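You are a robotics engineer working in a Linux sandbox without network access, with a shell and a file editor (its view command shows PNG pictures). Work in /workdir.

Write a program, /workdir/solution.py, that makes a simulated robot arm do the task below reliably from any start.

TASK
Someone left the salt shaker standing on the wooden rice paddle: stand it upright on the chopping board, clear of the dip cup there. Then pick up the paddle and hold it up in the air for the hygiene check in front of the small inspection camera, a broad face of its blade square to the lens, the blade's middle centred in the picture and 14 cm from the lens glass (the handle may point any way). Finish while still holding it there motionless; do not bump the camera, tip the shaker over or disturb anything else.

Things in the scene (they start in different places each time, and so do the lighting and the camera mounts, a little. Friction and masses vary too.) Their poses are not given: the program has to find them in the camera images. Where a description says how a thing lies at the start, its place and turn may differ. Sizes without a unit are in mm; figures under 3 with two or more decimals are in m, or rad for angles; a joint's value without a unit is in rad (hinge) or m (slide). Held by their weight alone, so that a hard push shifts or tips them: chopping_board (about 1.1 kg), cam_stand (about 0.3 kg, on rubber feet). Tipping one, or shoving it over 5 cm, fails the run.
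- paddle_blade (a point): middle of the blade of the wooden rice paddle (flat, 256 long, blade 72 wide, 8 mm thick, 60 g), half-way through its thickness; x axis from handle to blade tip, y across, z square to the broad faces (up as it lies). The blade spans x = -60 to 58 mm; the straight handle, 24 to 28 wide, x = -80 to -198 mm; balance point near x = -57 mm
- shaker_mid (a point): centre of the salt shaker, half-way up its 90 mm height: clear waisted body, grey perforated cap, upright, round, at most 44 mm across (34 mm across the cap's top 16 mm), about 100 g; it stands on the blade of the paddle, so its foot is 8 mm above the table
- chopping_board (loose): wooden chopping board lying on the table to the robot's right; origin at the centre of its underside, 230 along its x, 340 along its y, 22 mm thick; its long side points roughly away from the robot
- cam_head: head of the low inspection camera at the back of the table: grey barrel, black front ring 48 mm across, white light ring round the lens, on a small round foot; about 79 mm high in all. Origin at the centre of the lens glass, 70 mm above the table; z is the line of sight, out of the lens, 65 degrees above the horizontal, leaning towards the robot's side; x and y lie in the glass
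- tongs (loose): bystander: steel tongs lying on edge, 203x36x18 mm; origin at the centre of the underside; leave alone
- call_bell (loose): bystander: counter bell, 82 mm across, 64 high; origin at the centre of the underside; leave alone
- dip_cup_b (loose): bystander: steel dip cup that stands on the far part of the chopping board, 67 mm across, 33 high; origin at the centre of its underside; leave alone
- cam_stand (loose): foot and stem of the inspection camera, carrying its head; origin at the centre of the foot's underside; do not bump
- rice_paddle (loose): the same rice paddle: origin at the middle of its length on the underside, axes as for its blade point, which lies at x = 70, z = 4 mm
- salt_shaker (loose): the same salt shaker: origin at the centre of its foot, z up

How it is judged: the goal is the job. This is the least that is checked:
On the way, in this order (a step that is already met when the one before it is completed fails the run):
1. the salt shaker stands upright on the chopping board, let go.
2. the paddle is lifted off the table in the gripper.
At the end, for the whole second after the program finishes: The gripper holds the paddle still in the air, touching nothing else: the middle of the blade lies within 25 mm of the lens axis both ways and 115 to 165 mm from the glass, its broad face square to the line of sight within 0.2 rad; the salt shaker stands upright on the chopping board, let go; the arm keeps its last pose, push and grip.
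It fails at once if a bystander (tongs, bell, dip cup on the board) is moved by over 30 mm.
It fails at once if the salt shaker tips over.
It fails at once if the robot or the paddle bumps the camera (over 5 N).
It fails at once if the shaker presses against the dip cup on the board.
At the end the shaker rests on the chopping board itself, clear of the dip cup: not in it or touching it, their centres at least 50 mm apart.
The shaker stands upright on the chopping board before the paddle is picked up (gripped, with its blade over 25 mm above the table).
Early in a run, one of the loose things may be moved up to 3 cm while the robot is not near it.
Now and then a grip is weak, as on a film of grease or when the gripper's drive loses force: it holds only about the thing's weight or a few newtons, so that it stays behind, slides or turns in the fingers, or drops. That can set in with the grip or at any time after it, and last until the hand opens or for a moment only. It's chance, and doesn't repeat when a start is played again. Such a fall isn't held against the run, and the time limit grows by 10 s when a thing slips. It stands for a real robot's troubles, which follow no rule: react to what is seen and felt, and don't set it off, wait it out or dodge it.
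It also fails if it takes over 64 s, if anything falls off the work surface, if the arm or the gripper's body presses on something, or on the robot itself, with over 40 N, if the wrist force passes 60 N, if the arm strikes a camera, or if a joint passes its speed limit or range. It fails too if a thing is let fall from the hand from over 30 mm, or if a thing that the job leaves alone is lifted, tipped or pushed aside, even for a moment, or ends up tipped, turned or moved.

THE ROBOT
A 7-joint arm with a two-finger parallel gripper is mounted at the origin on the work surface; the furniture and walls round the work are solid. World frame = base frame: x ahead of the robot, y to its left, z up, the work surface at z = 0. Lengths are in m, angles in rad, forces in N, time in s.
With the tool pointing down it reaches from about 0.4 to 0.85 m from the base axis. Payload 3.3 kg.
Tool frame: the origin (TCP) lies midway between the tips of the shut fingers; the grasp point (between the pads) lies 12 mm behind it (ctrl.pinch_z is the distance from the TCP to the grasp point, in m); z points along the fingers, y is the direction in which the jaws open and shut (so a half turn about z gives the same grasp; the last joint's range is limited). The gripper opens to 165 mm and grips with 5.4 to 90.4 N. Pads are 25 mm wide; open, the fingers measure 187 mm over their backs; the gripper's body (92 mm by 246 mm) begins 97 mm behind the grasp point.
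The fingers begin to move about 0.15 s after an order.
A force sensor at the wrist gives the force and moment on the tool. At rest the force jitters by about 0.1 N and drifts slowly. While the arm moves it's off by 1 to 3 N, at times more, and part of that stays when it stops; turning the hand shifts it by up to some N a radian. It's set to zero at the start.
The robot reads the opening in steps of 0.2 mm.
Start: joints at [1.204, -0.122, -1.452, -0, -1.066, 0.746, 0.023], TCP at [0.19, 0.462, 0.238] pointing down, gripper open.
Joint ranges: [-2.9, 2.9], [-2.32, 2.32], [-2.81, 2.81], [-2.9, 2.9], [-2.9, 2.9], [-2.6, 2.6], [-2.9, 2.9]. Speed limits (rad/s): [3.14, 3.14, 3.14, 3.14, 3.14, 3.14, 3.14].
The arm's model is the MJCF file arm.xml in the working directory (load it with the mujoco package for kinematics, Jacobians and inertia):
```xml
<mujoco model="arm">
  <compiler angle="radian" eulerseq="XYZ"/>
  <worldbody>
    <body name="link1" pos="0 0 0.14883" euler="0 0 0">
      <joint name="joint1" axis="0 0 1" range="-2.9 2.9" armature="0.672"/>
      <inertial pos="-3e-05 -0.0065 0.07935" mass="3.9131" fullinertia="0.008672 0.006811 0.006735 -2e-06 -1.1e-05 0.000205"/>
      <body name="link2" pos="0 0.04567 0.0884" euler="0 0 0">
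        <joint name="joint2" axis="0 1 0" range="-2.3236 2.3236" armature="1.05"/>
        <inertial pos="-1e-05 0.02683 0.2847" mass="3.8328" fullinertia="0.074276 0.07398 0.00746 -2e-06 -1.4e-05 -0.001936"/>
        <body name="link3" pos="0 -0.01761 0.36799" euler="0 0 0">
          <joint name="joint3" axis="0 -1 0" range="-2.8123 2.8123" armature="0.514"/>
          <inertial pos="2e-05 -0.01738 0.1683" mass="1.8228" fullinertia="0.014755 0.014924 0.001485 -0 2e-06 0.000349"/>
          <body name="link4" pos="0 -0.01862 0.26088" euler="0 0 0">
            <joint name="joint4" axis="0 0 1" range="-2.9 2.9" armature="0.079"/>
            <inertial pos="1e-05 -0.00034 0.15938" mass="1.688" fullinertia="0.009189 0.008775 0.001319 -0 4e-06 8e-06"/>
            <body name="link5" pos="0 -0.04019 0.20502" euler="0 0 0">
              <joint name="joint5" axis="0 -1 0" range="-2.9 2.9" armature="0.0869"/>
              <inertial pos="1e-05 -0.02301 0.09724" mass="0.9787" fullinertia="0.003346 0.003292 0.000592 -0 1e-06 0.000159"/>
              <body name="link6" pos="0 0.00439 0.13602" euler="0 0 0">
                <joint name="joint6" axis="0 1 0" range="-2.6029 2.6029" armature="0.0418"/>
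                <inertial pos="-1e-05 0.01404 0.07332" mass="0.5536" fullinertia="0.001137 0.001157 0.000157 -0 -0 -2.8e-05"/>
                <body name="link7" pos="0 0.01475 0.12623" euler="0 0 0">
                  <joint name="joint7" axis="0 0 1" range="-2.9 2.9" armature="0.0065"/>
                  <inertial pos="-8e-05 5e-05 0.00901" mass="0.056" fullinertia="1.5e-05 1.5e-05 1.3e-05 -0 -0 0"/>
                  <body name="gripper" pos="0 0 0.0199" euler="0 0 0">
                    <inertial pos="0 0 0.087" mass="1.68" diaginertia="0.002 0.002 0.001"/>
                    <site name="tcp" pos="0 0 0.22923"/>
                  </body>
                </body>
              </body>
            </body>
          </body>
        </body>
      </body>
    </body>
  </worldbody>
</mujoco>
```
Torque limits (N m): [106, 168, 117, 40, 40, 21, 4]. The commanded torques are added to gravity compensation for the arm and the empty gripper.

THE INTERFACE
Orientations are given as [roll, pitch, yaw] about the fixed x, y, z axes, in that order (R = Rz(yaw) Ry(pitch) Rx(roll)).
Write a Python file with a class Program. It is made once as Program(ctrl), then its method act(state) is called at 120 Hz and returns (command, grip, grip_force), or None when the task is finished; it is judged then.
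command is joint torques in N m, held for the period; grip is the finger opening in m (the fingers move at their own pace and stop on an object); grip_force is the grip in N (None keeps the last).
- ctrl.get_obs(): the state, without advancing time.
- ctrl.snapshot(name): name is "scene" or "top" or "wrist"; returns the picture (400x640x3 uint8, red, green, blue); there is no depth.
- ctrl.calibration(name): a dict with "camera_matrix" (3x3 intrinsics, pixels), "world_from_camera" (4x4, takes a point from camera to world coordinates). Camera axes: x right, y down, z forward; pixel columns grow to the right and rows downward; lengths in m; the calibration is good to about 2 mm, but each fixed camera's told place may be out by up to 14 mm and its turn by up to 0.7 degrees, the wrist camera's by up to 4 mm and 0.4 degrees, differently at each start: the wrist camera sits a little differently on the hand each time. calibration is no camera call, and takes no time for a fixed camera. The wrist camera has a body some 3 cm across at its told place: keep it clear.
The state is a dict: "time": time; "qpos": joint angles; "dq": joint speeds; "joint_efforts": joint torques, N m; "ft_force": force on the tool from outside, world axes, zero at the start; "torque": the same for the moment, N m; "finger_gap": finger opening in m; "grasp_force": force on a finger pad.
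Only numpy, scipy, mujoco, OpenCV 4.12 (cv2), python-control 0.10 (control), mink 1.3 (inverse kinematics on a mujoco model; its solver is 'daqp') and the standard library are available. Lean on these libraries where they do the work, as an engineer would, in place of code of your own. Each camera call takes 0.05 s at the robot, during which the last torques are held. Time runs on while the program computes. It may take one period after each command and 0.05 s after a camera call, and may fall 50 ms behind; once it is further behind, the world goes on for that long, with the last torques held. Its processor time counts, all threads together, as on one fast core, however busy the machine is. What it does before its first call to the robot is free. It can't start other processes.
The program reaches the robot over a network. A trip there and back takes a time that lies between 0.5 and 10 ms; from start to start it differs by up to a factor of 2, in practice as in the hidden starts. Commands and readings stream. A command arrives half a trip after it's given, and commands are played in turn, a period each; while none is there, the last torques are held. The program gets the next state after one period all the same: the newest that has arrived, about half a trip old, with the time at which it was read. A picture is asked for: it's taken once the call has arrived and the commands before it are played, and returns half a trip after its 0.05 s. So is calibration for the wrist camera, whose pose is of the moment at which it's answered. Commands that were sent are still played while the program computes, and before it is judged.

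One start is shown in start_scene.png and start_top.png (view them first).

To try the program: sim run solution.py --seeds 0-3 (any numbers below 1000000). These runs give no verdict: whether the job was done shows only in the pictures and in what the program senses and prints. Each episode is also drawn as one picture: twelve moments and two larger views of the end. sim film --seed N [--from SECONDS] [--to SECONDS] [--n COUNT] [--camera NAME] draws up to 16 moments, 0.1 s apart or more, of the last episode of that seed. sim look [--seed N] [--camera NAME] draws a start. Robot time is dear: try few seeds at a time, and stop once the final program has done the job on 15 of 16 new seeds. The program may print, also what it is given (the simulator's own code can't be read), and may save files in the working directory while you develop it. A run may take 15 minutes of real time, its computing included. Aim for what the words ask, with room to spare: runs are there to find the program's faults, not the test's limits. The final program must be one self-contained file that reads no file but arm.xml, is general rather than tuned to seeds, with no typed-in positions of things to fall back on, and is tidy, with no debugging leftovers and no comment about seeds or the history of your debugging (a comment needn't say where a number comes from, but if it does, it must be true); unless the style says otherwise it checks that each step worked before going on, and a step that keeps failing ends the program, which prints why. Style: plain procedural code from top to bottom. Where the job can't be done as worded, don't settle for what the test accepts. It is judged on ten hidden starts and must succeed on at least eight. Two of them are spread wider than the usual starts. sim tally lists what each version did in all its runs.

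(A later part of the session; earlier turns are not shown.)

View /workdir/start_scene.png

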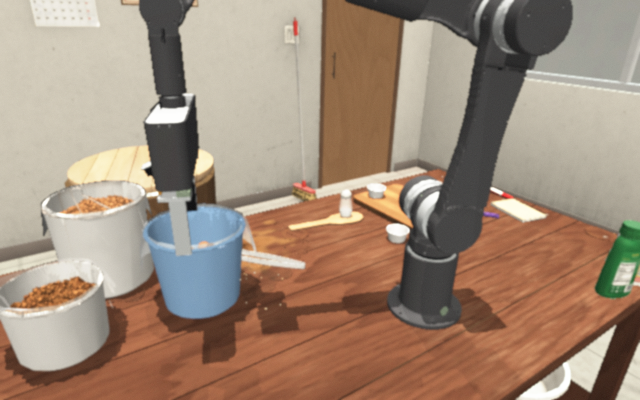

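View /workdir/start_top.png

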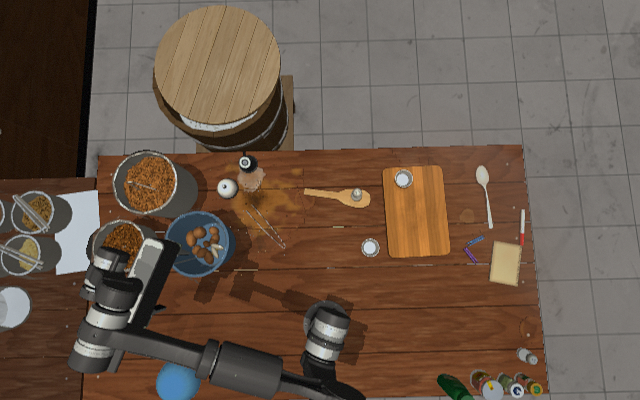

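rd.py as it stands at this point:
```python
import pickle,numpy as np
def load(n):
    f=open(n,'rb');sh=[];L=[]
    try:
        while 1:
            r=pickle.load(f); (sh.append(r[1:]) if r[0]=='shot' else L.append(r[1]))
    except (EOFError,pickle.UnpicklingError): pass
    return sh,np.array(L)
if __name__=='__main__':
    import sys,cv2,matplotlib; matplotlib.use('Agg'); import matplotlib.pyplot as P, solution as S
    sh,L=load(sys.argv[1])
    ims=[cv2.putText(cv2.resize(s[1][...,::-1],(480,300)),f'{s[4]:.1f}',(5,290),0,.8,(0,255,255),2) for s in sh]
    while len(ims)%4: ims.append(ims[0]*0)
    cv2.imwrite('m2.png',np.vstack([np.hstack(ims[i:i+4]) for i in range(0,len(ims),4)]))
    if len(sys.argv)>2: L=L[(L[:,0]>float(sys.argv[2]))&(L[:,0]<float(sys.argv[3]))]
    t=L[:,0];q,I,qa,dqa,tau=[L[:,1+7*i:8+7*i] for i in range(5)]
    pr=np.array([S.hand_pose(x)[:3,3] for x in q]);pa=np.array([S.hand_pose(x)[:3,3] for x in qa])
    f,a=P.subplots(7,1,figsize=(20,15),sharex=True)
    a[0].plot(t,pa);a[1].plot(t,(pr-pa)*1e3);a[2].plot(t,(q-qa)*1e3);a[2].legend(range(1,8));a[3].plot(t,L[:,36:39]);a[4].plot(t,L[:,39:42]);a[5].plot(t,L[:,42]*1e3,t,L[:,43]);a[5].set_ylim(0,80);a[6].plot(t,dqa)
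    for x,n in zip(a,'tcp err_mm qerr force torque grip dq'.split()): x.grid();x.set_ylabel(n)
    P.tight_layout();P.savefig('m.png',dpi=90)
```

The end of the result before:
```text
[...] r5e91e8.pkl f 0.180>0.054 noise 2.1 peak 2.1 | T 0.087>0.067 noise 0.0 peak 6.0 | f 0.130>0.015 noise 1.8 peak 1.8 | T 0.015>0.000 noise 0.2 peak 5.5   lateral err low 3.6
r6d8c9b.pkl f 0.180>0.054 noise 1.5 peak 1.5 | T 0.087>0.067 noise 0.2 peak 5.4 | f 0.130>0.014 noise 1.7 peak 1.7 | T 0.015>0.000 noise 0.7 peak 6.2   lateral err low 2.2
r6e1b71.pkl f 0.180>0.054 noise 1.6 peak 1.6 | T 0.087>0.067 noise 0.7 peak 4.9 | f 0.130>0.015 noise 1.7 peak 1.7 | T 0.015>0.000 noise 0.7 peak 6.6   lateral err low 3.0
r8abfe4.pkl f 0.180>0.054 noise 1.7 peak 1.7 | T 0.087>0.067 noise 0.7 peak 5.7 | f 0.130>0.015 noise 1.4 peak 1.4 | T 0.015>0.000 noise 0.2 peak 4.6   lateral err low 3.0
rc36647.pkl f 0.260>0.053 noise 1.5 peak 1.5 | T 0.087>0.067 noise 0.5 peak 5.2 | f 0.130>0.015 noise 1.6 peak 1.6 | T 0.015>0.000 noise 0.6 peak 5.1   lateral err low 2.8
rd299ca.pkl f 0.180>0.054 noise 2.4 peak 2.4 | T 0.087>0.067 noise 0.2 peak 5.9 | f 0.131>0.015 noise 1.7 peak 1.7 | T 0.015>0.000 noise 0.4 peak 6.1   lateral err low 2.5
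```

```bash
cd /workdir; sed -n '20,62p;450,720p' solution.py; awk 'length>120' solution.py | wc -l
```

```bash
cd /workdir; sim run solution.py --seeds 200-207
```

```text
# ---------------------------------------------------------------- the things (m, rad)

PADDLE_THICKNESS = 0.008
GRIP_X = -0.095                 # place of the grip on the handle, from the blade's middle
HALF_PADDLE = np.array([(-198, 12), (-65, 14), (-34, 30), (3, 36), (32, 34), (54, 20)]) / 1000
PADDLE = np.vstack([HALF_PADDLE * (1, -1), [(0.058, 0)], HALF_PADDLE[::-1]]) - (GRIP_X, 0)
HANDLE_GAP = (0.022, 0.031)     # finger gaps that mean the handle is held
BOARD = np.array([(-1, -1), (1, -1), (1, 1), (-1, 1)]) * (0.170, 0.115)   # x along the long side
BOARD_TOP = 0.022
CUP_RADIUS, CUP_HEIGHT = 0.0335, 0.033
SHAKER_RADIUS, SHAKER_HEIGHT = 0.022, 0.090
HOLE_SPACING = 0.006            # the cap has one hole in the middle and six round it
SHAKER_GAP = (0.030, 0.047)     # finger gaps that mean the shaker is held
LENS_HEIGHT, LENS_ELEVATION = 0.070, np.radians(65)
RING_RADII = (0.012, 0.021)     # the white light ring
SHOW_DISTANCE = 0.14

# Colours as (log green/red, log blue/green), in multiples of the table's: centre and spread.
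PADDLE_COLOUR = ((0.47, 0.97), (0.16, 0.30))
PADDLE_IN_GLARE = ((0.18, 0.85), (0.14, 0.22))
BOARD_COLOUR = ((0.85, 1.58), (0.20, 0.28))
GREY = ((0.0, 0.1), (0.25, 0.40))

# ---------------------------------------------------------------- the robot

DT = 1 / 120
DELAY = 0.018                   # from a reading to the effect of the command that follows it
KP = np.array([380, 550, 400, 55, 65, 38, 7.0])
KD = np.array([32, 45, 28, 4.0, 4.2, 2.1, 0.2])   # higher damping rattles the gears
DRY_FRICTION = np.array([1.8, 2.5, 0.9, 0.57, 0.6, 0.41, 0.043])
LOAD_FRICTION = np.array([0, 0.074, 0.114, 0, 0.052, 0, 0])   # per N m of gravity torque
VISCOUS_FRICTION = np.array([1.8, 1.8, 1.6, 0.8, 0.8, 0.6, 0.28])
MEAN_JOINT_SPEED = np.array([0.7, 0.5, 0.5, 0.4, 0.6, 0.6, 1.15])
POSTURE = np.array([0, 0.1, -1.5, 0, -0.9, 0.65, 0])
WRIST_TURN = 2.8                # usable range of the last joint
CLEAR_ROWS = 200                # the hand hides part of the wrist picture below this row
SHAKER_OPEN, PADDLE_OPEN = 0.07, 0.048
SHAKER_FORCE, PADDLE_FORCE = 30, 50
TRIES = 4

MODEL = mujoco.MjModel.from_xml_path("arm.xml")
DATA = mujoco.MjData(MODEL)
TOOL_TO_HAND = np.diag([-1.0, 1, -1, 1])
    return fitted[:3] if share > 0.8 and abs(fitted[3] - RING_RADII[1]) < 0.002 else None


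def find_cap(view, near):
    """Centre of the seven holes in the cap of a shaker that stands upright, or None."""
    closed = cv2.morphologyEx(view.white, cv2.MORPH_CLOSE, np.ones((5, 5), np.uint8))
    pale = (closed > 0.12) & (cv2.medianBlur(np.float32(view.colour[..., 0]), 5) < 0.5)
    dots = np.clip((closed - view.white) / (0.3 * closed + 1e-6), 0, 1) * pale
    cell = 0.0005
    grid = square_grid(0.011, cell)
    kernels = []
    for turn in np.radians(range(0, 60, 6)):
        holes = np.vstack([(0, 0), HOLE_SPACING * direction(turn + np.radians(range(0, 360, 60)))])
        distance = np.linalg.norm(grid[:, :, None] - holes, axis=3).min(axis=2)
        on, off = distance < 0.0009, (distance > 0.002) & (distance < 0.0045)
        kernels.append(on / on.sum() - 2 * off / off.sum())
    xy, _, score = search(view, dots, kernels, cell, near, 0.11, PADDLE_THICKNESS + SHAKER_HEIGHT)
    return xy if score > 0.38 else None


def find_layout(view):
    """Rough places of the paddle, the inspection camera, the board and its cup, from above."""
    ahead, reach = np.array([0.45, 0.0]), 0.5
    paddle, paddle_score = search_paddle(view, ahead, reach)
    lens = search_ring(view, ahead, reach)
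    xy, yaw, score = search_outline(view, likeness(view, BOARD_COLOUR), BOARD, np.radians(range(-45, 46, 3)),
                                    0.005, ahead, reach + 0.2, BOARD_TOP)
    if paddle_score < 0.25 or lens is None or score < 0.3:
        return None
    board = pose((*xy, BOARD_TOP), yaw)
    zones = [(0, CUP_RADIUS - 0.003, 1), (CUP_RADIUS + 0.004, CUP_RADIUS + 0.012, -0.5)]
    cup, score = search_round(view, likeness(view, GREY), zones, transform(board, (0.09, 0, 0))[:2], 0.09,
                              BOARD_TOP + CUP_HEIGHT)
    return SimpleNamespace(paddle=paddle, lens=lens, board=board, cup=cup) if score > 0.3 else None


def free_spot(layout):
    """The place on the board with most room: from its edges, the cup and the hand at the paddle."""
    local = square_grid(BOARD.max(), 0.005).reshape(-1, 2)
    spots = transform(layout.board, np.c_[local, np.zeros(len(local))])[:, :2]
    room = np.min([(BOARD.max(axis=0) - np.abs(local)).min(axis=1) - SHAKER_RADIUS,
                   np.linalg.norm(spots - layout.cup, axis=1) - CUP_RADIUS - 0.05,
                   np.linalg.norm(spots - layout.paddle[:2], axis=1) - 0.15], axis=0)
    return spots[np.argmax(room - 0.01 * np.linalg.norm(local, axis=1))]


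def clear_on_board(view, xy):
    """Whether there is bare board all round a shaker at this place."""
    around = xy + direction(np.linspace(0, 2 * np.pi, 60)) * np.array([0.036, 0.042])[:, None, None]
    pixels = project(view, np.dstack([around, np.full(around.shape[:2], BOARD_TOP)]))
    return np.mean(sample(likeness(view, BOARD_COLOUR), pixels) > 0.15) > 0.85


# ---------------------------------------------------------------- the shaker

def find_shaker(arm, near, heading):
    """Look for the upright shaker from straight above it. Return its place and the picture."""
    for z in (0.18, 0.26, 0.18, 0.18):
        view = yield from look_from_above(arm, near, heading, z)
        xy = find_cap(view, near)
        if xy is not None:
            if np.linalg.norm(xy - near) < 0.03:
                return xy, view
            near = xy
    raise GiveUp("no upright shaker is to be seen")


def calibrate_on_shaker(arm, near, heading):
    """Measure the wrist camera's sideways error by viewing the cap at two headings."""
    other = heading + np.copysign(np.pi / 2, wrap(bearing(near) - heading))
    for _ in range(TRIES):
        first, first_view = yield from find_shaker(arm, near, other)
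        near, view = yield from find_shaker(arm, first, heading)
        shift = np.linalg.solve(view.hand[:2, :2] - first_view.hand[:2, :2], first - near)
        if np.linalg.norm(shift) < 0.009:
            arm.camera_shift = shift
            return near + view.hand[:2, :2] @ shift
    raise GiveUp("two views of the shaker keep disagreeing")


def move_level(arm, xy, cup, stop):
    """Move slowly at the present height to xy, bending the path away from the cup."""
    start = hand_pose(arm.q)
    from_cup = np.linspace(start[:2, 3], xy, 7) - cup
    distance = np.linalg.norm(from_cup, axis=1, keepdims=True)
    berth = np.minimum(0.115, np.linspace(distance[0], distance[-1], 7))
    path = cup + from_cup * np.maximum(1, berth / distance)
    hands = [pose((*point, start[2, 3]), bearing(start[:2, 0])) for point in path[1:]]
    return (yield from move_through(arm, hands, 0.13, stop))


def take_to_safety(arm, places, cup):
    """Bring a shaker that has slipped, but is still in the fingers, over the nearest safe place."""
    def lost():
        return arm.state["finger_gap"] < SHAKER_GAP[0]

    yield from hold(arm, 0.2)
    here = hand_pose(arm.q)[:3, 3]
    place = min(places, key=lambda xy: np.linalg.norm(xy - here[:2]))
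    if not lost() and np.linalg.norm(place - here[:2]) > 0.005:
        if (yield from move_to_height(arm, here[2] + 0.016, 0.06, lost)):   # it may hang lower now
            yield from move_level(arm, place, cup, lost)


def carry_shaker(arm, xy, heading, spot, cup):
    """Grip the shaker, carry it low to the spot and let go. Return where it was left."""
    def failing():
        return grip_failing(arm)

    # The fingertips reach the top of the tapered body, so any sliding shows in the finger gap.
    grip_z = PADDLE_THICKNESS + 0.045
    carry_z = grip_z + 0.034
    yield from move_straight(arm, pose((*xy, 0.125), heading))
    if not (yield from move_to_height(arm, grip_z, 0.12, bump_watch(arm, 10))):
        print("the fingers met something on the way down to the shaker")
    elif not (yield from grasp(arm, SHAKER_FORCE, SHAKER_GAP)):
        print("no firm grip on the shaker")
    else:
        if not ((yield from move_to_height(arm, carry_z, 0.06, failing))
                and (yield from move_level(arm, spot, cup, failing))):
            print("the grip on the shaker is failing")
            yield from take_to_safety(arm, (xy, spot), cup)
        if arm.state["finger_gap"] > SHAKER_GAP[0]:
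            yield from touch_down(arm, grip_z - PADDLE_THICKNESS - 0.005)
    yield from release(arm, SHAKER_OPEN)
    yield from move_to_height(arm, 0.15)
    return hand_pose(arm.q)[:2, 3]


def move_shaker(arm, layout):
    near = transform(lying_paddle(layout.paddle), (-GRIP_X, 0, 0))[:2]
    # The jaws open across the line to the inspection camera, which keeps the fingers from it.
    heading = wrap(bearing(layout.lens - near), np.pi)
    spot = free_spot(layout)
    xy = yield from calibrate_on_shaker(arm, near, heading)
    for _ in range(TRIES):
        xy = yield from carry_shaker(arm, xy, heading, spot, layout.cup)
        xy, view = yield from find_shaker(arm, xy, heading)
        if clear_on_board(view, xy):
            return
    raise GiveUp("the shaker does not end up clear on the board")


# ---------------------------------------------------------------- the paddle

def measure_lens(arm, near):
    """Look at the inspection camera from above until two views agree."""
    last = None
    for z in (0.18, 0.14, 0.16, 0.14, 0.18):
        view = yield from look_from_above(arm, near, np.pi / 2, z)
        found = fit_lens(view, near)
        if found is not None:
            if last is not None and (np.abs(found - last) < (0.005, 0.005, 0.15)).all():
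                return lens_pose(*found)
            near, last = found[:2], found
    raise GiveUp("the inspection camera's light ring cannot be measured")


def hover_over_paddle(arm, place):
    """Find the paddle near the place and hover over its grip point. Return its place and the heading."""
    for z, across in ((0.2, np.pi / 2), (0.32, np.pi / 2), (0.32, 0), (0.2, np.pi / 2)):
        view = yield from look_from_above(arm, place[:2], wrap(place[2] + across, np.pi), z)
        found, score = search_paddle(view, place[:2], z)
        if score > 0.25:
            place = found
        if score < 0.45:
            continue
        fitted, share = fit_paddle(view, lying_paddle, found)
        if share < 0.5:
            continue
        place = fitted
        # The blade goes on the wrist camera's side if the last joint's range allows it.
        turn = 0.0 if abs(wrap(bearing(place) - place[2])) < WRIST_TURN - 0.08 else np.pi
        yield from swing(arm, pose((*place[:2], 0.13), place[2] + turn))
        place, share = fit_paddle((yield from look(arm)), lying_paddle, place)
        if share > 0.6:
            return place, place[2] + turn
    raise GiveUp("no paddle is to be seen lying on the table")


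def pick_paddle(arm, place, heading):
    """Grip the handle. Return the paddle's pose in the hand as the wrist camera sees it, or None."""
    yield from move_straight(arm, pose((*place[:2], 0.06), heading))
    if not (yield from move_to_height(arm, 0.014, 0.1, bump_watch(arm, 10))):
        return None
    if not (yield from touch_down(arm, -0.012)) or hand_pose(arm.q)[2, 3] > 0.006:
        return None
    yield from move_straight(arm, pose((*place[:2], hand_pose(arm.q)[2, 3] + 0.001), heading))
    if not (yield from grasp(arm, PADDLE_FORCE, HANDLE_GAP)):
        return None
    view = yield from look(arm)
    fitted, share = fit_paddle(view, lambda p: pose(p[:3], p[3]), (*place[:2], PADDLE_THICKNESS / 2, place[2]))
    return np.linalg.inv(view.hand) @ pose(fitted[:3], fitted[3]) if share > 0.6 else None


def still_in_place(arm, gripped):
    """Whether the wrist camera sees the paddle in the hand just as it was gripped."""
    view = yield from look(arm)
    moved, share = fit_paddle(view, lambda p: view.hand @ gripped @ pose((p[0], p[1], 0), p[2], p[3]), np.zeros(4))
    yield from hold(arm, 0.05)
    return share > 0.5 and (np.abs(moved) < (0.005, 0.004, 0.05, 0.08)).all() and not grip_failing(arm)


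def show_pose(lens, held):
    """Hand pose that centres the blade on the lens axis and squares it to it.

    The handle points to the right, where the table is free, as nearly as the last joint allows.
    """
    for spin in (0, 0.4, -0.4, 0.8, -0.8, 1.2):
        hand = lens @ pose((0, 0, SHOW_DISTANCE), spin - np.pi / 2) @ pose((GRIP_X, 0, 0)) @ np.linalg.inv(held)
        try:
            if abs(joints_for(hand)[6]) < WRIST_TURN - 0.2:
                return hand
        except GiveUp:
            continue
    raise GiveUp("the place before the lens is out of reach")


def show_paddle(arm, lens, gripped):
    """Take the paddle to the lens, checking it on the way. Return whether it is held there."""
    def failing():
        return grip_failing(arm)

    held = gripped.copy()
    held[2, 3] = PADDLE_THICKNESS / 2 - hand_pose(arm.q)[2, 3]   # the table tells depth better than a picture
    goal = show_pose(lens, held)
    stages = [(move_to_height, 0.025, 0.05), (move_to_height, 0.24, 0.25),
              (swing, pose(0.05 * lens[:3, 2]) @ goal, 0.25), (move_straight, goal, 0.08)]
    for move, target, speed in stages:
        if not ((yield from move(arm, target, speed, failing)) and (yield from still_in_place(arm, gripped))):
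            return False
    yield from hold(arm, 0.3)
    if not (yield from still_in_place(arm, gripped)):
        return False
    if np.linalg.norm((hand_pose(arm.state["qpos"]) - goal)[:3, 3]) > 0.008:
        raise GiveUp("the arm does not settle before the lens")
    return True


def lay_back(arm, place, heading):
    """Lay the paddle where it lay. The arc about its tip also flattens one that hangs down."""
    def lost():
        return arm.state["finger_gap"] < HANDLE_GAP[0]

    def on_arc(angle, lift=0.0):
        xy = place[:2] + length * (1 - np.cos(angle)) * direction(place[2])
        return pose((*xy, PADDLE_THICKNESS / 2 + length * np.sin(angle) + lift), heading)

    length = PADDLE[:, 0].max()
    angle = np.arcsin(np.clip((hand_pose(arm.q)[2, 3] - PADDLE_THICKNESS / 2) / length, 0, 1))
    if angle == np.pi / 2:
        if not ((yield from move_to_height(arm, 0.25, 0.25, lost))
                and (yield from swing(arm, on_arc(angle, 0.09), 0.25, lost))):
            return
    if (yield from move_straight(arm, on_arc(angle), 0.15, lost)):
        bumped = bump_watch(arm, 10)
        yield from move_through(arm, map(on_arc, np.linspace(angle, 0, 7)[1:]), 0.12, lambda: bumped() or lost())


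def move_paddle(arm, layout):
    place = layout.paddle
    arm.gap = PADDLE_OPEN
    lens = yield from measure_lens(arm, layout.lens)
    for _ in range(TRIES):
        place, heading = yield from hover_over_paddle(arm, place)
        gripped = yield from pick_paddle(arm, place, heading)
        dropped = False
        if gripped is None:
            print("no firm grip on the paddle")
        elif (yield from show_paddle(arm, lens, gripped)):
            return
0
```

```text
seed 200: ran (33.25 s, 0.32 s of it while the program computed)
  peaks (forces smoothed over 0.04 s; joint_speed as a share of its limit): {'wrist_N': 5.58, 'joint_speed': 0.69}
  printed:
    done: the shaker is on the board and the paddle is held before the lens
seed 201: ran (34.31 s, 0.37 s of it while the program computed)
  peaks (forces smoothed over 0.04 s; joint_speed as a share of its limit): {'wrist_N': 6.82, 'joint_speed': 0.72}
  printed:
    done: the shaker is on the board and the paddle is held before the lens
seed 202: ran (34.22 s, 0.38 s of it while the program computed)
  peaks (forces smoothed over 0.04 s; joint_speed as a share of its limit): {'wrist_N': 6.73, 'joint_speed': 0.69}
  printed:
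    done: the shaker is on the board and the paddle is held before the lens
seed 203: ran (35.43 s, 0.37 s of it while the program computed)
  peaks (forces smoothed over 0.04 s; joint_speed as a share of its limit): {'wrist_N': 10.86, 'joint_speed': 0.71}
  printed:
    done: the shaker is on the board and the paddle is held before the lens
seed 204: ran (33.49 s, 0.36 s of it while the program computed)
  peaks (forces smoothed over 0.04 s; joint_speed as a share of its limit): {'wrist_N': 6.63, 'joint_speed': 0.68}
  printed:
    done: the shaker is on the board and the paddle is held before the lens
seed 205: ran (32.85 s, 0.2 s of it while the program computed)
  peaks (forces smoothed over 0.04 s; joint_speed as a share of its limit): {'wrist_N': 6.14, 'joint_speed': 0.71}
  printed:
    done: the shaker is on the board and the paddle is held before the lens
seed 206: ran (32.96 s, 0.25 s of it while the program computed)
  peaks (forces smoothed over 0.04 s; joint_speed as a share of its limit): {'wrist_N': 5.82, 'joint_speed': 0.69}
  printed:
    done: the shaker is on the board and the paddle is held before the lens
seed 207: ran (32.55 s, 0.37 s of it while the program computed)
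  peaks (forces smoothed over 0.04 s; joint_speed as a share of its limit): {'wrist_N': 5.72, 'joint_speed': 0.69}
  printed:
    done: the shaker is on the board and the paddle is held before the lens
seed 200 drawn, picture: /workdir/pics/film_27_200.png
seed 201 drawn, picture: /workdir/pics/film_27_201.png
seed 202 drawn, picture: /workdir/pics/film_27_202.png
seed 203 drawn, picture: /workdir/pics/film_27_203.png
seed 204 drawn, picture: /workdir/pics/film_27_204.png
seed 205 drawn, picture: /workdir/pics/film_27_205.png
seed 206 drawn, picture: /workdir/pics/film_27_206.png
seed 207 drawn, picture: /workdir/pics/film_27_207.png
8 run
```

View /workdir/pics/film_27_203.png

```bash
cd /workdir; cat solution.py harness.txt > dev.py; sim run dev.py --seeds 203 > o2.txt; grep -v "  fit" o2.txt; python rd.py $(grep -o "data/r.*pkl" o2.txt)
```

View /workdir/m.png

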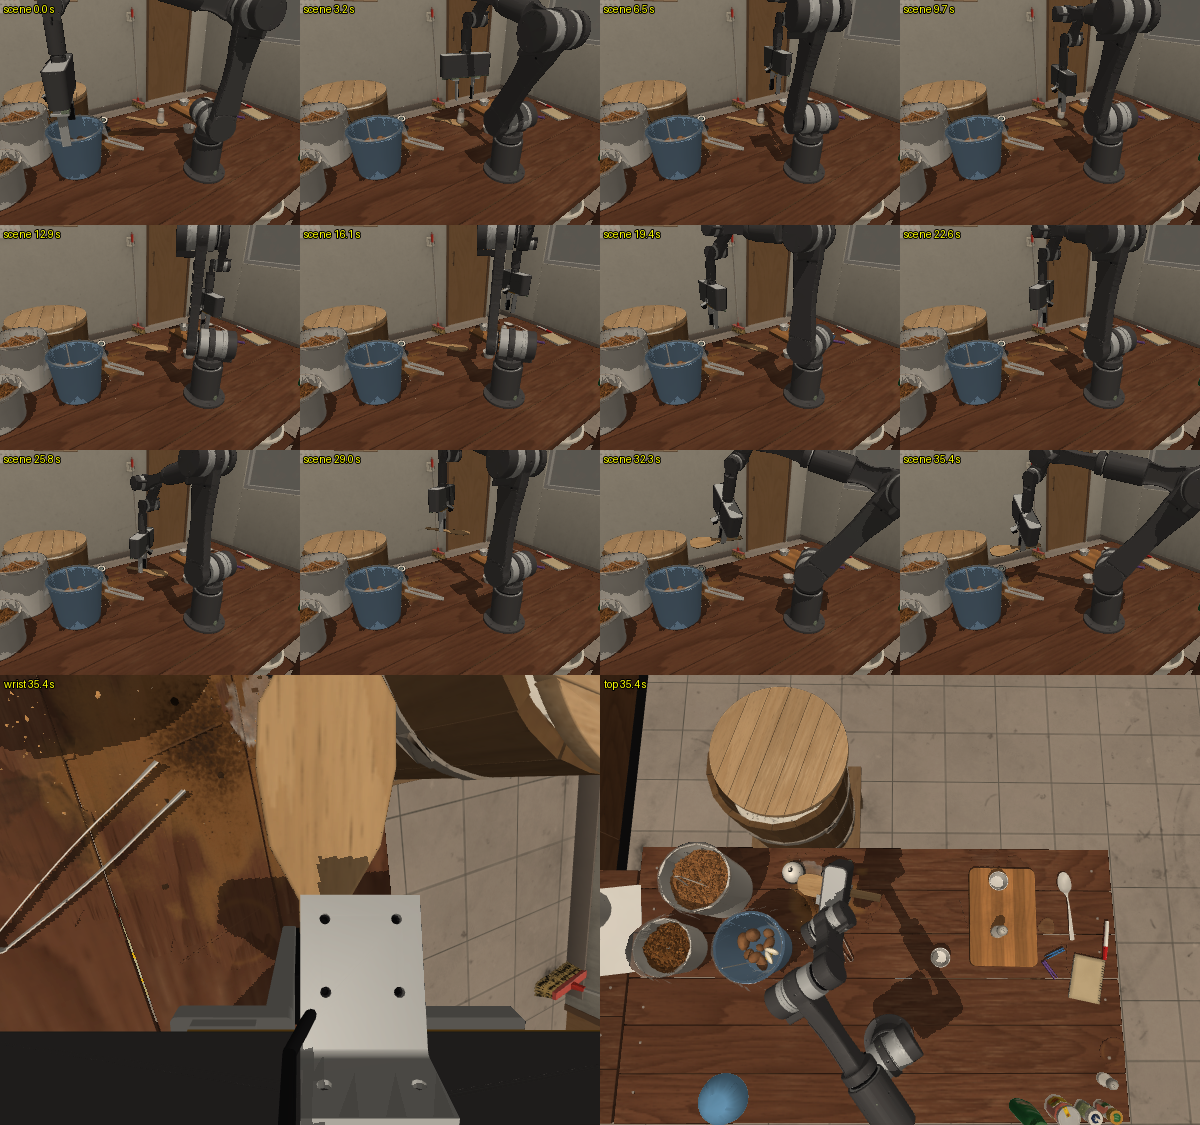

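```text
seed 203: ran (35.27 s, 0.25 s of it while the program computed)
  peaks (forces smoothed over 0.04 s; joint_speed as a share of its limit): {'wrist_N': 5.69, 'joint_speed': 0.7}
  printed:
    data/ra6163c.pkl
      1.3-  4.8 find_shaker [ 0.4277 -0.1015]  
      4.8-  6.6 find_shaker [ 0.4267 -0.1035]  
      1.3-  6.6 calibrate_on_shaker [ 0.4282 -0.103 ]  [ 0.0009 -0.0013]
      8.3-  9.1 grasp True gap 0.0359 F 29.6 z 0.0530 
     11.8- 13.2 touch_down True gap 0.0359 F 29.8 z 0.0670 
      6.6- 14.4 carry_shaker [ 0.3551 -0.3649]  
     14.4- 15.5 find_shaker [ 0.3561 -0.3649]  
     15.5- 18.9 measure_lens [0.5399 0.2083 0.07   2.9628 0.4363 0.    ]  
     18.9- 22.8 hover_over_paddle (array([ 0.5176, -0.0351,  3.749 ]), np.float64(3.7490429204090767))  
     24.2- 25.2 touch_down True gap 0.0480 F 0.0 z 0.0002 
     25.6- 26.4 grasp True gap 0.0259 F 50.0 z 0.0012 
     22.8- 26.6 pick_paddle [-0.0006 -0.0003 -0.     -0.0014  0.0006 -0.    ]  
     27.1- 27.5 still_in_place True gap 0.0259 F 50.0 z 0.0250 
     28.8- 29.1 still_in_place True gap 0.0259 F 50.0 z 0.2400 
     32.0- 32.3 still_in_place True gap 0.0259 F 50.0 z 0.2395 
     33.0- 33.3 still_in_place True gap 0.0259 F 50.0 z 0.1942 
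     33.6- 34.0 still_in_place True gap 0.0259 F 50.0 z 0.1942 
     26.6- 34.0 show_paddle True  
    done: the shaker is on the board and the paddle is held before the lens
seed 203 drawn, picture: /workdir/pics/film_28_203.png
1 run
```

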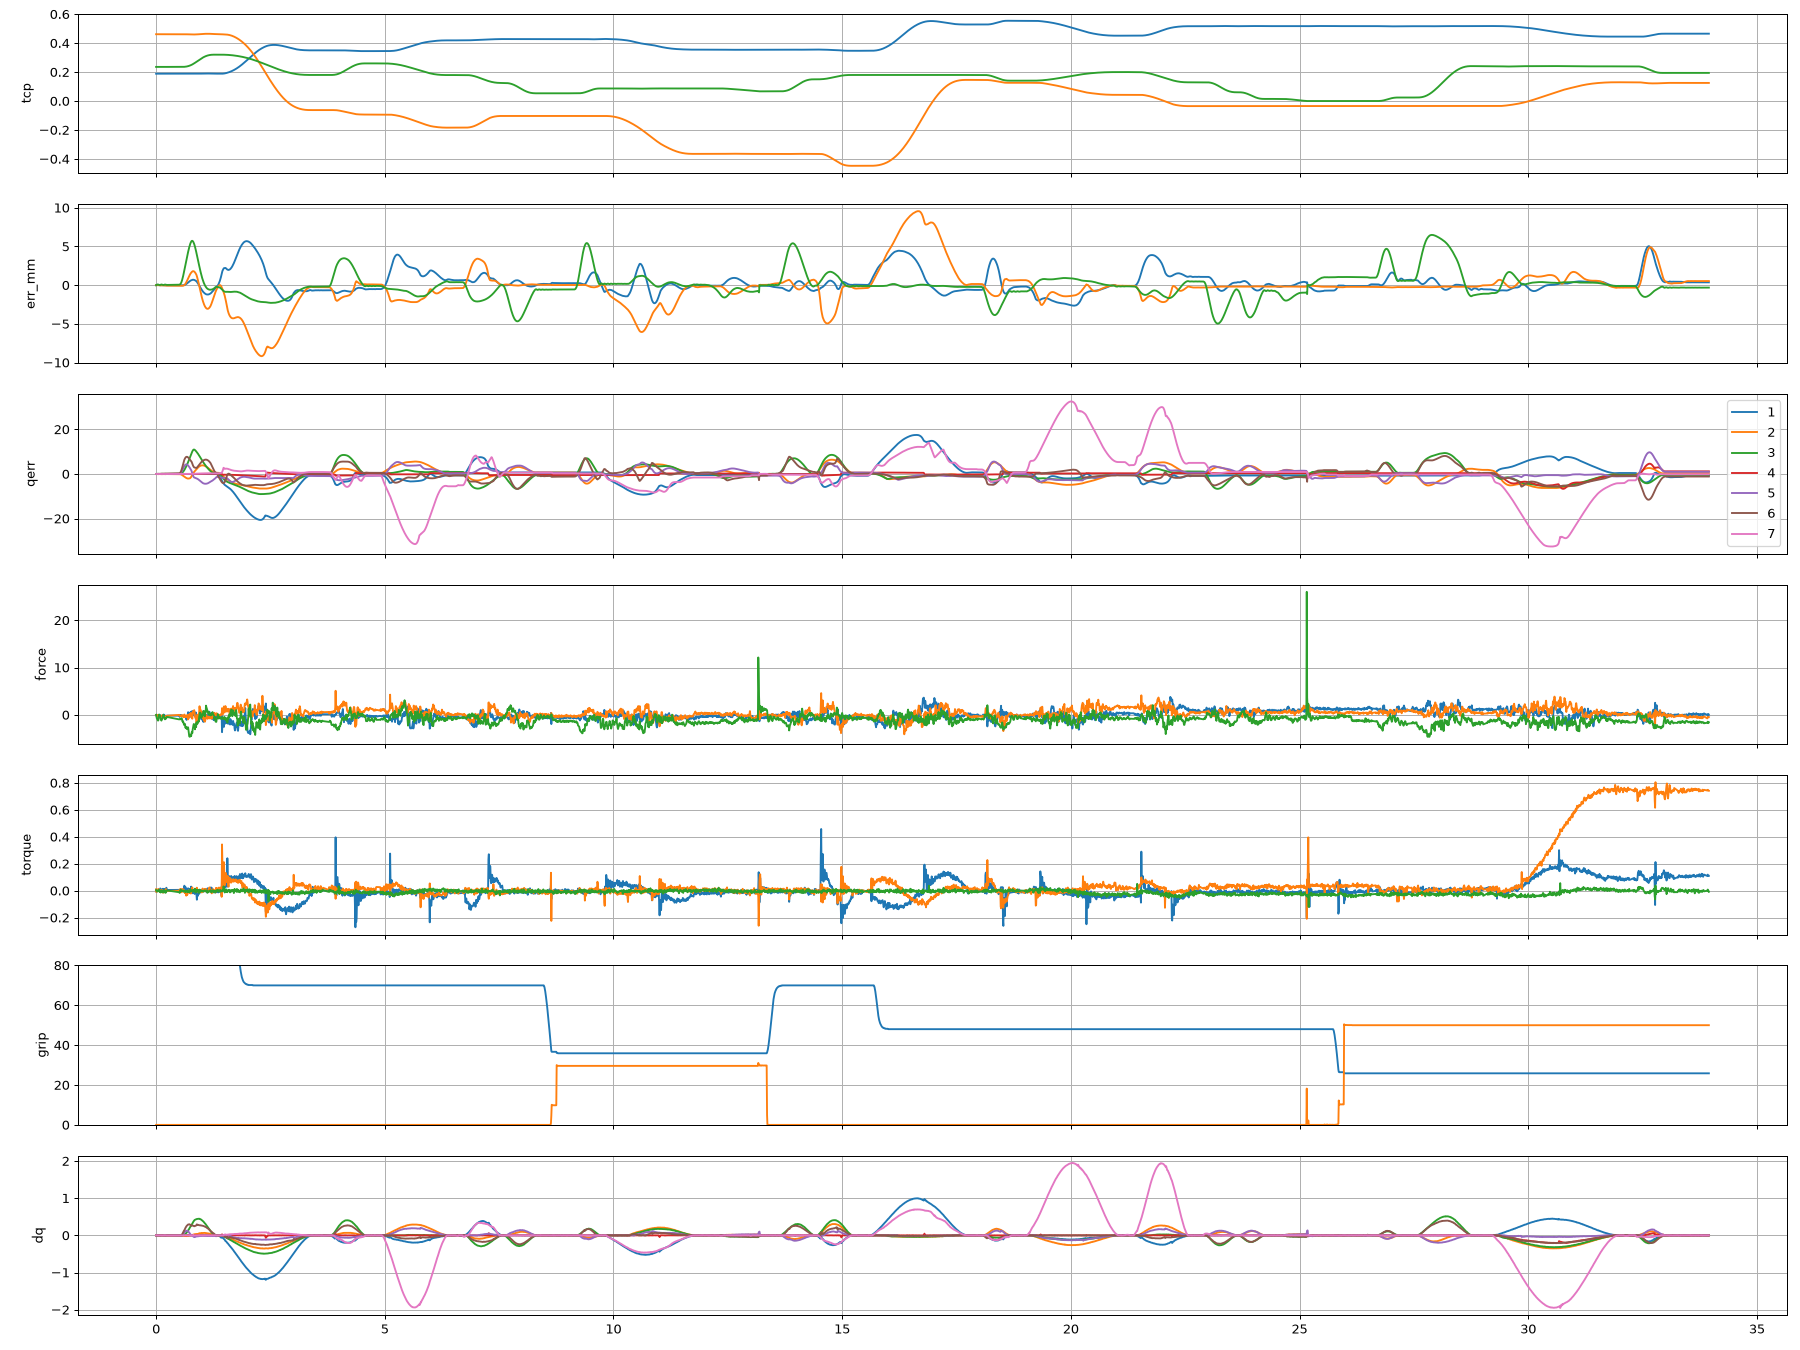

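```bash
cd /workdir; sim run solution.py --seeds 208-215 | grep -v drawn; python -c "
import cv2,numpy as np,glob
a=[cv2.imread(sorted(glob.glob(f'pics/film_*_{i}.png'))[0]) for i in range(200,216)]
ims=[np.hstack([cv2.resize(x[490:620,940:1110],(262,200)),cv2.resize(x[820:1000,740:1080],(378,200))]) for x in a]
ims+=[ims[0]*0]*2
cv2.imwrite('m2.png',np.vstack([np.hstack(ims[i:i+3]) for i in range(0,18,3)]))"
```

View /workdir/m2.png

```text
seed 208: ran (34.38 s, 0.33 s of it while the program computed)
  peaks (forces smoothed over 0.04 s; joint_speed as a share of its limit): {'wrist_N': 6.21, 'joint_speed': 0.7}
  printed:
    done: the shaker is on the board and the paddle is held before the lens
seed 209: ran (42.03 s, 0.39 s of it while the program computed)
  peaks (forces smoothed over 0.04 s; joint_speed as a share of its limit): {'wrist_N': 6.14, 'joint_speed': 0.71}
  printed:
    no firm grip on the paddle
    done: the shaker is on the board and the paddle is held before the lens
seed 210: ran (35.46 s, 0.44 s of it while the program computed)
  peaks (forces smoothed over 0.04 s; joint_speed as a share of its limit): {'wrist_N': 5.35, 'joint_speed': 0.71}
  printed:
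    done: the shaker is on the board and the paddle is held before the lens
seed 211: ran (34.37 s, 0.33 s of it while the program computed)
  peaks (forces smoothed over 0.04 s; joint_speed as a share of its limit): {'wrist_N': 5.7, 'joint_speed': 0.7}
  printed:
    done: the shaker is on the board and the paddle is held before the lens
seed 212: ran (33.21 s, 0.24 s of it while the program computed)
  peaks (forces smoothed over 0.04 s; joint_speed as a share of its limit): {'wrist_N': 6.26, 'joint_speed': 0.71}
  printed:
    done: the shaker is on the board and the paddle is held before the lens
seed 213: ran (33.28 s, 0.32 s of it while the program computed)
  peaks (forces smoothed over 0.04 s; joint_speed as a share of its limit): {'wrist_N': 5.65, 'joint_speed': 0.71}
  printed:
    done: the shaker is on the board and the paddle is held before the lens
seed 214: ran (34.75 s, 0.37 s of it while the program computed)
  peaks (forces smoothed over 0.04 s; joint_speed as a share of its limit): {'wrist_N': 5.31, 'joint_speed': 0.69}
  printed:
    done: the shaker is on the board and the paddle is held before the lens
seed 215: ran (32.41 s, 0.27 s of it while the program computed)
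  peaks (forces smoothed over 0.04 s; joint_speed as a share of its limit): {'wrist_N': 6.55, 'joint_speed': 0.69}
  printed:
    done: the shaker is on the board and the paddle is held before the lens
8 run
```

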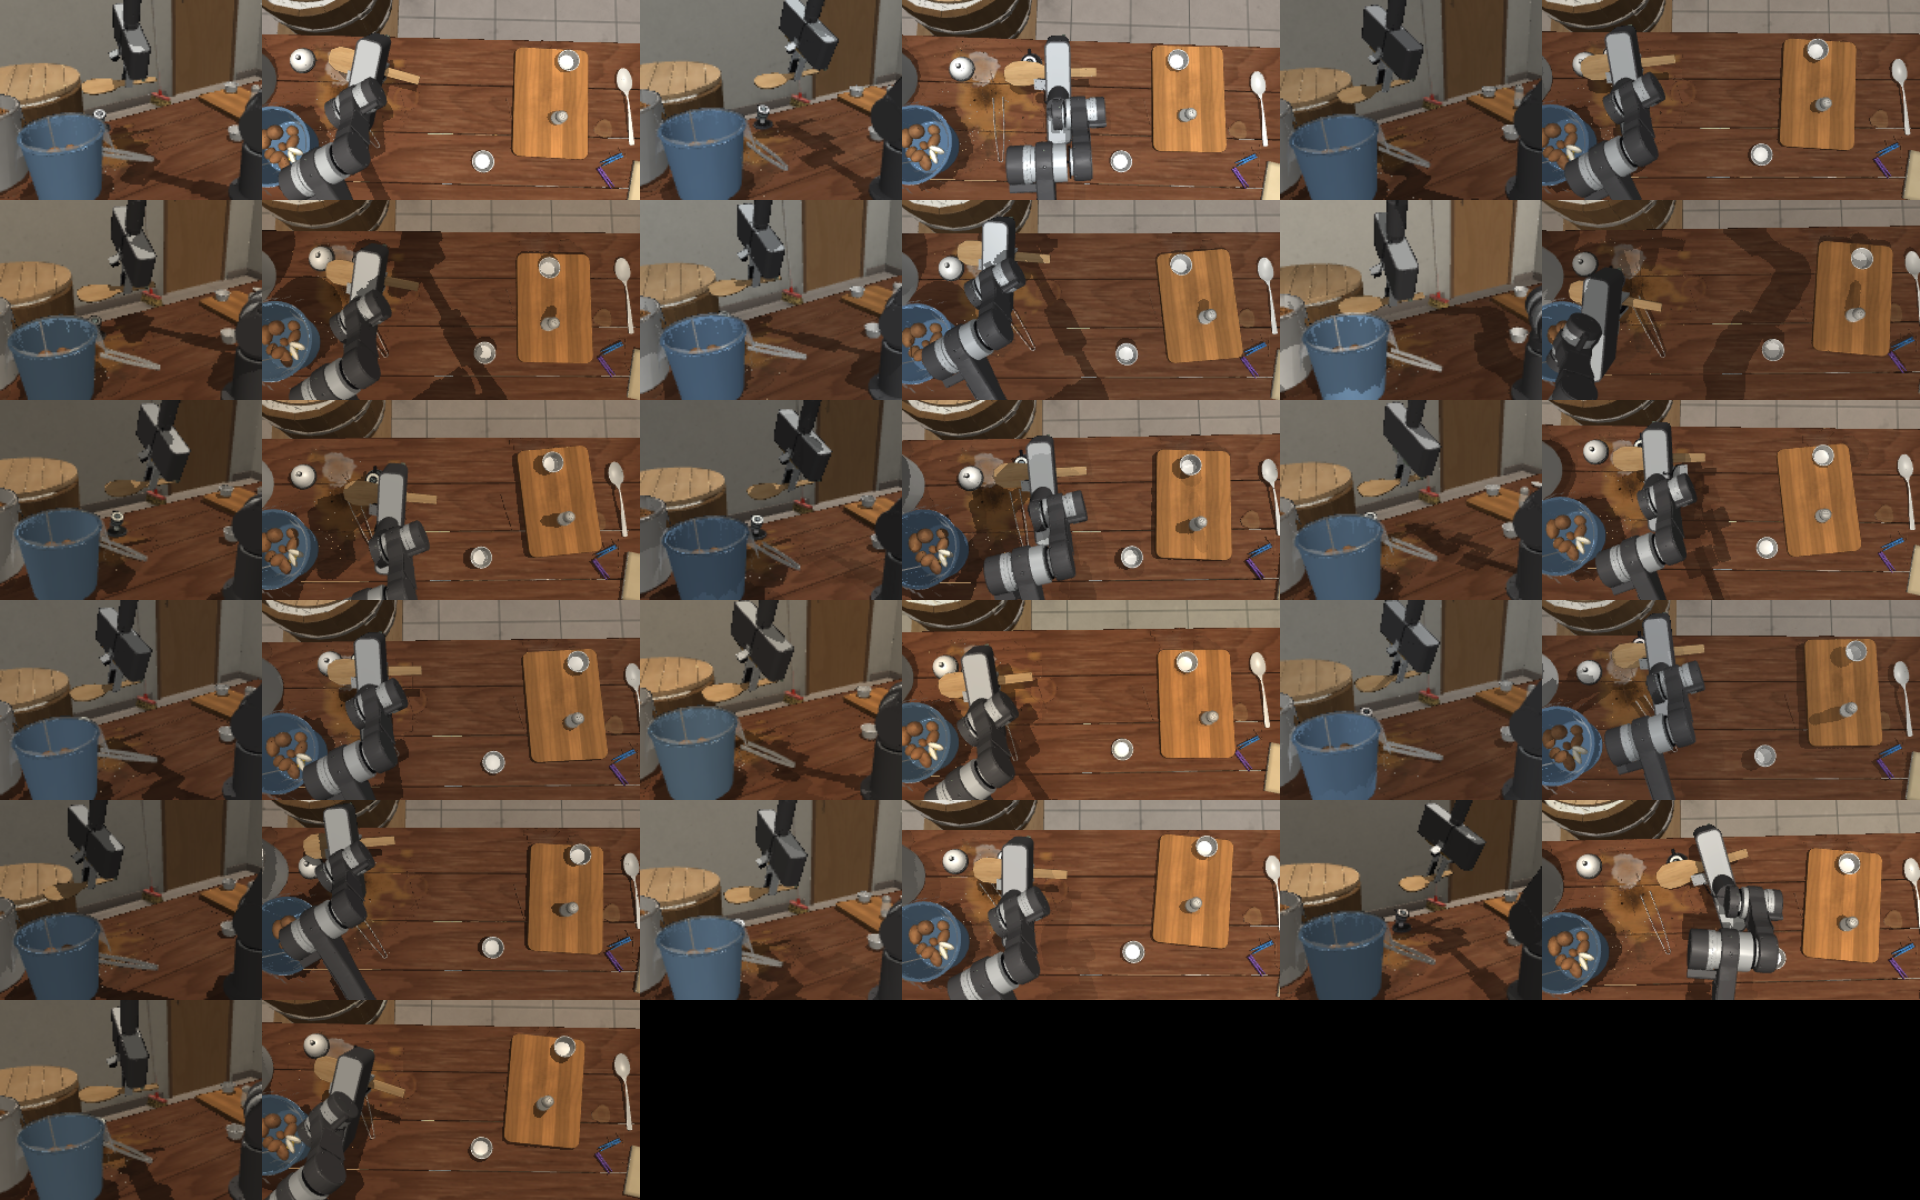

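```bash
cd /workdir; cp solution.py /tmp/before.py; sed -i 's/   # higher damping rattles the gears//' solution.py; python -c "
import ast; print('same code:',ast.dump(ast.parse(open('/tmp/before.py').read()))==ast.dump(ast.parse(open('solution.py').read())))"
mkdir -p /tmp/scratch; mv base.py col.py dev.py ident.py loc.py marg*.py off*.py pl*.py probe.py rd.py *.txt m.png m2.png data tops /tmp/scratch; rm -rf __pycache__; ls; sim tally
```

```text
same code: True
arm.xml
pics
solution.py
start_scene.png
start_top.png
version 1, probe.py: 1 runs, on seeds 0; peak wrist force 1 N, highest fall 0 mm, largest shift of a thing to be left alone 0 mm
version 2, probe.py: 1 runs, on seeds 0; peak wrist force 62 N, highest fall 0 mm, largest shift of a thing to be left alone 0 mm
version 3, probe.py: 1 runs, on seeds 0; peak wrist force 6 N, highest fall 0 mm, largest shift of a thing to be left alone 0 mm
version 4, dev.py: 1 runs, on seeds 0; peak wrist force 6 N, highest fall 0 mm, largest shift of a thing to be left alone 0 mm
version 5, probe.py: 1 runs, on seeds 1; peak wrist force 3 N, highest fall 0 mm, largest shift of a thing to be left alone 0 mm
version 6, dev.py: 4 runs, on seeds 10,20,23,28; peak wrist force 7 N, highest fall 1 mm, largest shift of a thing to be left alone 0 mm
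version 7, dev.py: 2 runs, on seeds 21-22; peak wrist force 7 N, highest fall 1 mm, largest shift of a thing to be left alone 0 mm
version 8, dev.py: 8 runs, on seeds 100-107; peak wrist force 7 N, highest fall 0 mm, largest shift of a thing to be left alone 0 mm
version 9, solution.py: 16 runs, on seeds 200-215; peak wrist force 11 N, highest fall 0 mm, largest shift of a thing to be left alone 0 mm
version 10, dev.py: 1 runs, on seeds 203; peak wrist force 6 N, highest fall 0 mm, largest shift of a thing to be left alone 0 mm
The program as it stands hasn't run.
```

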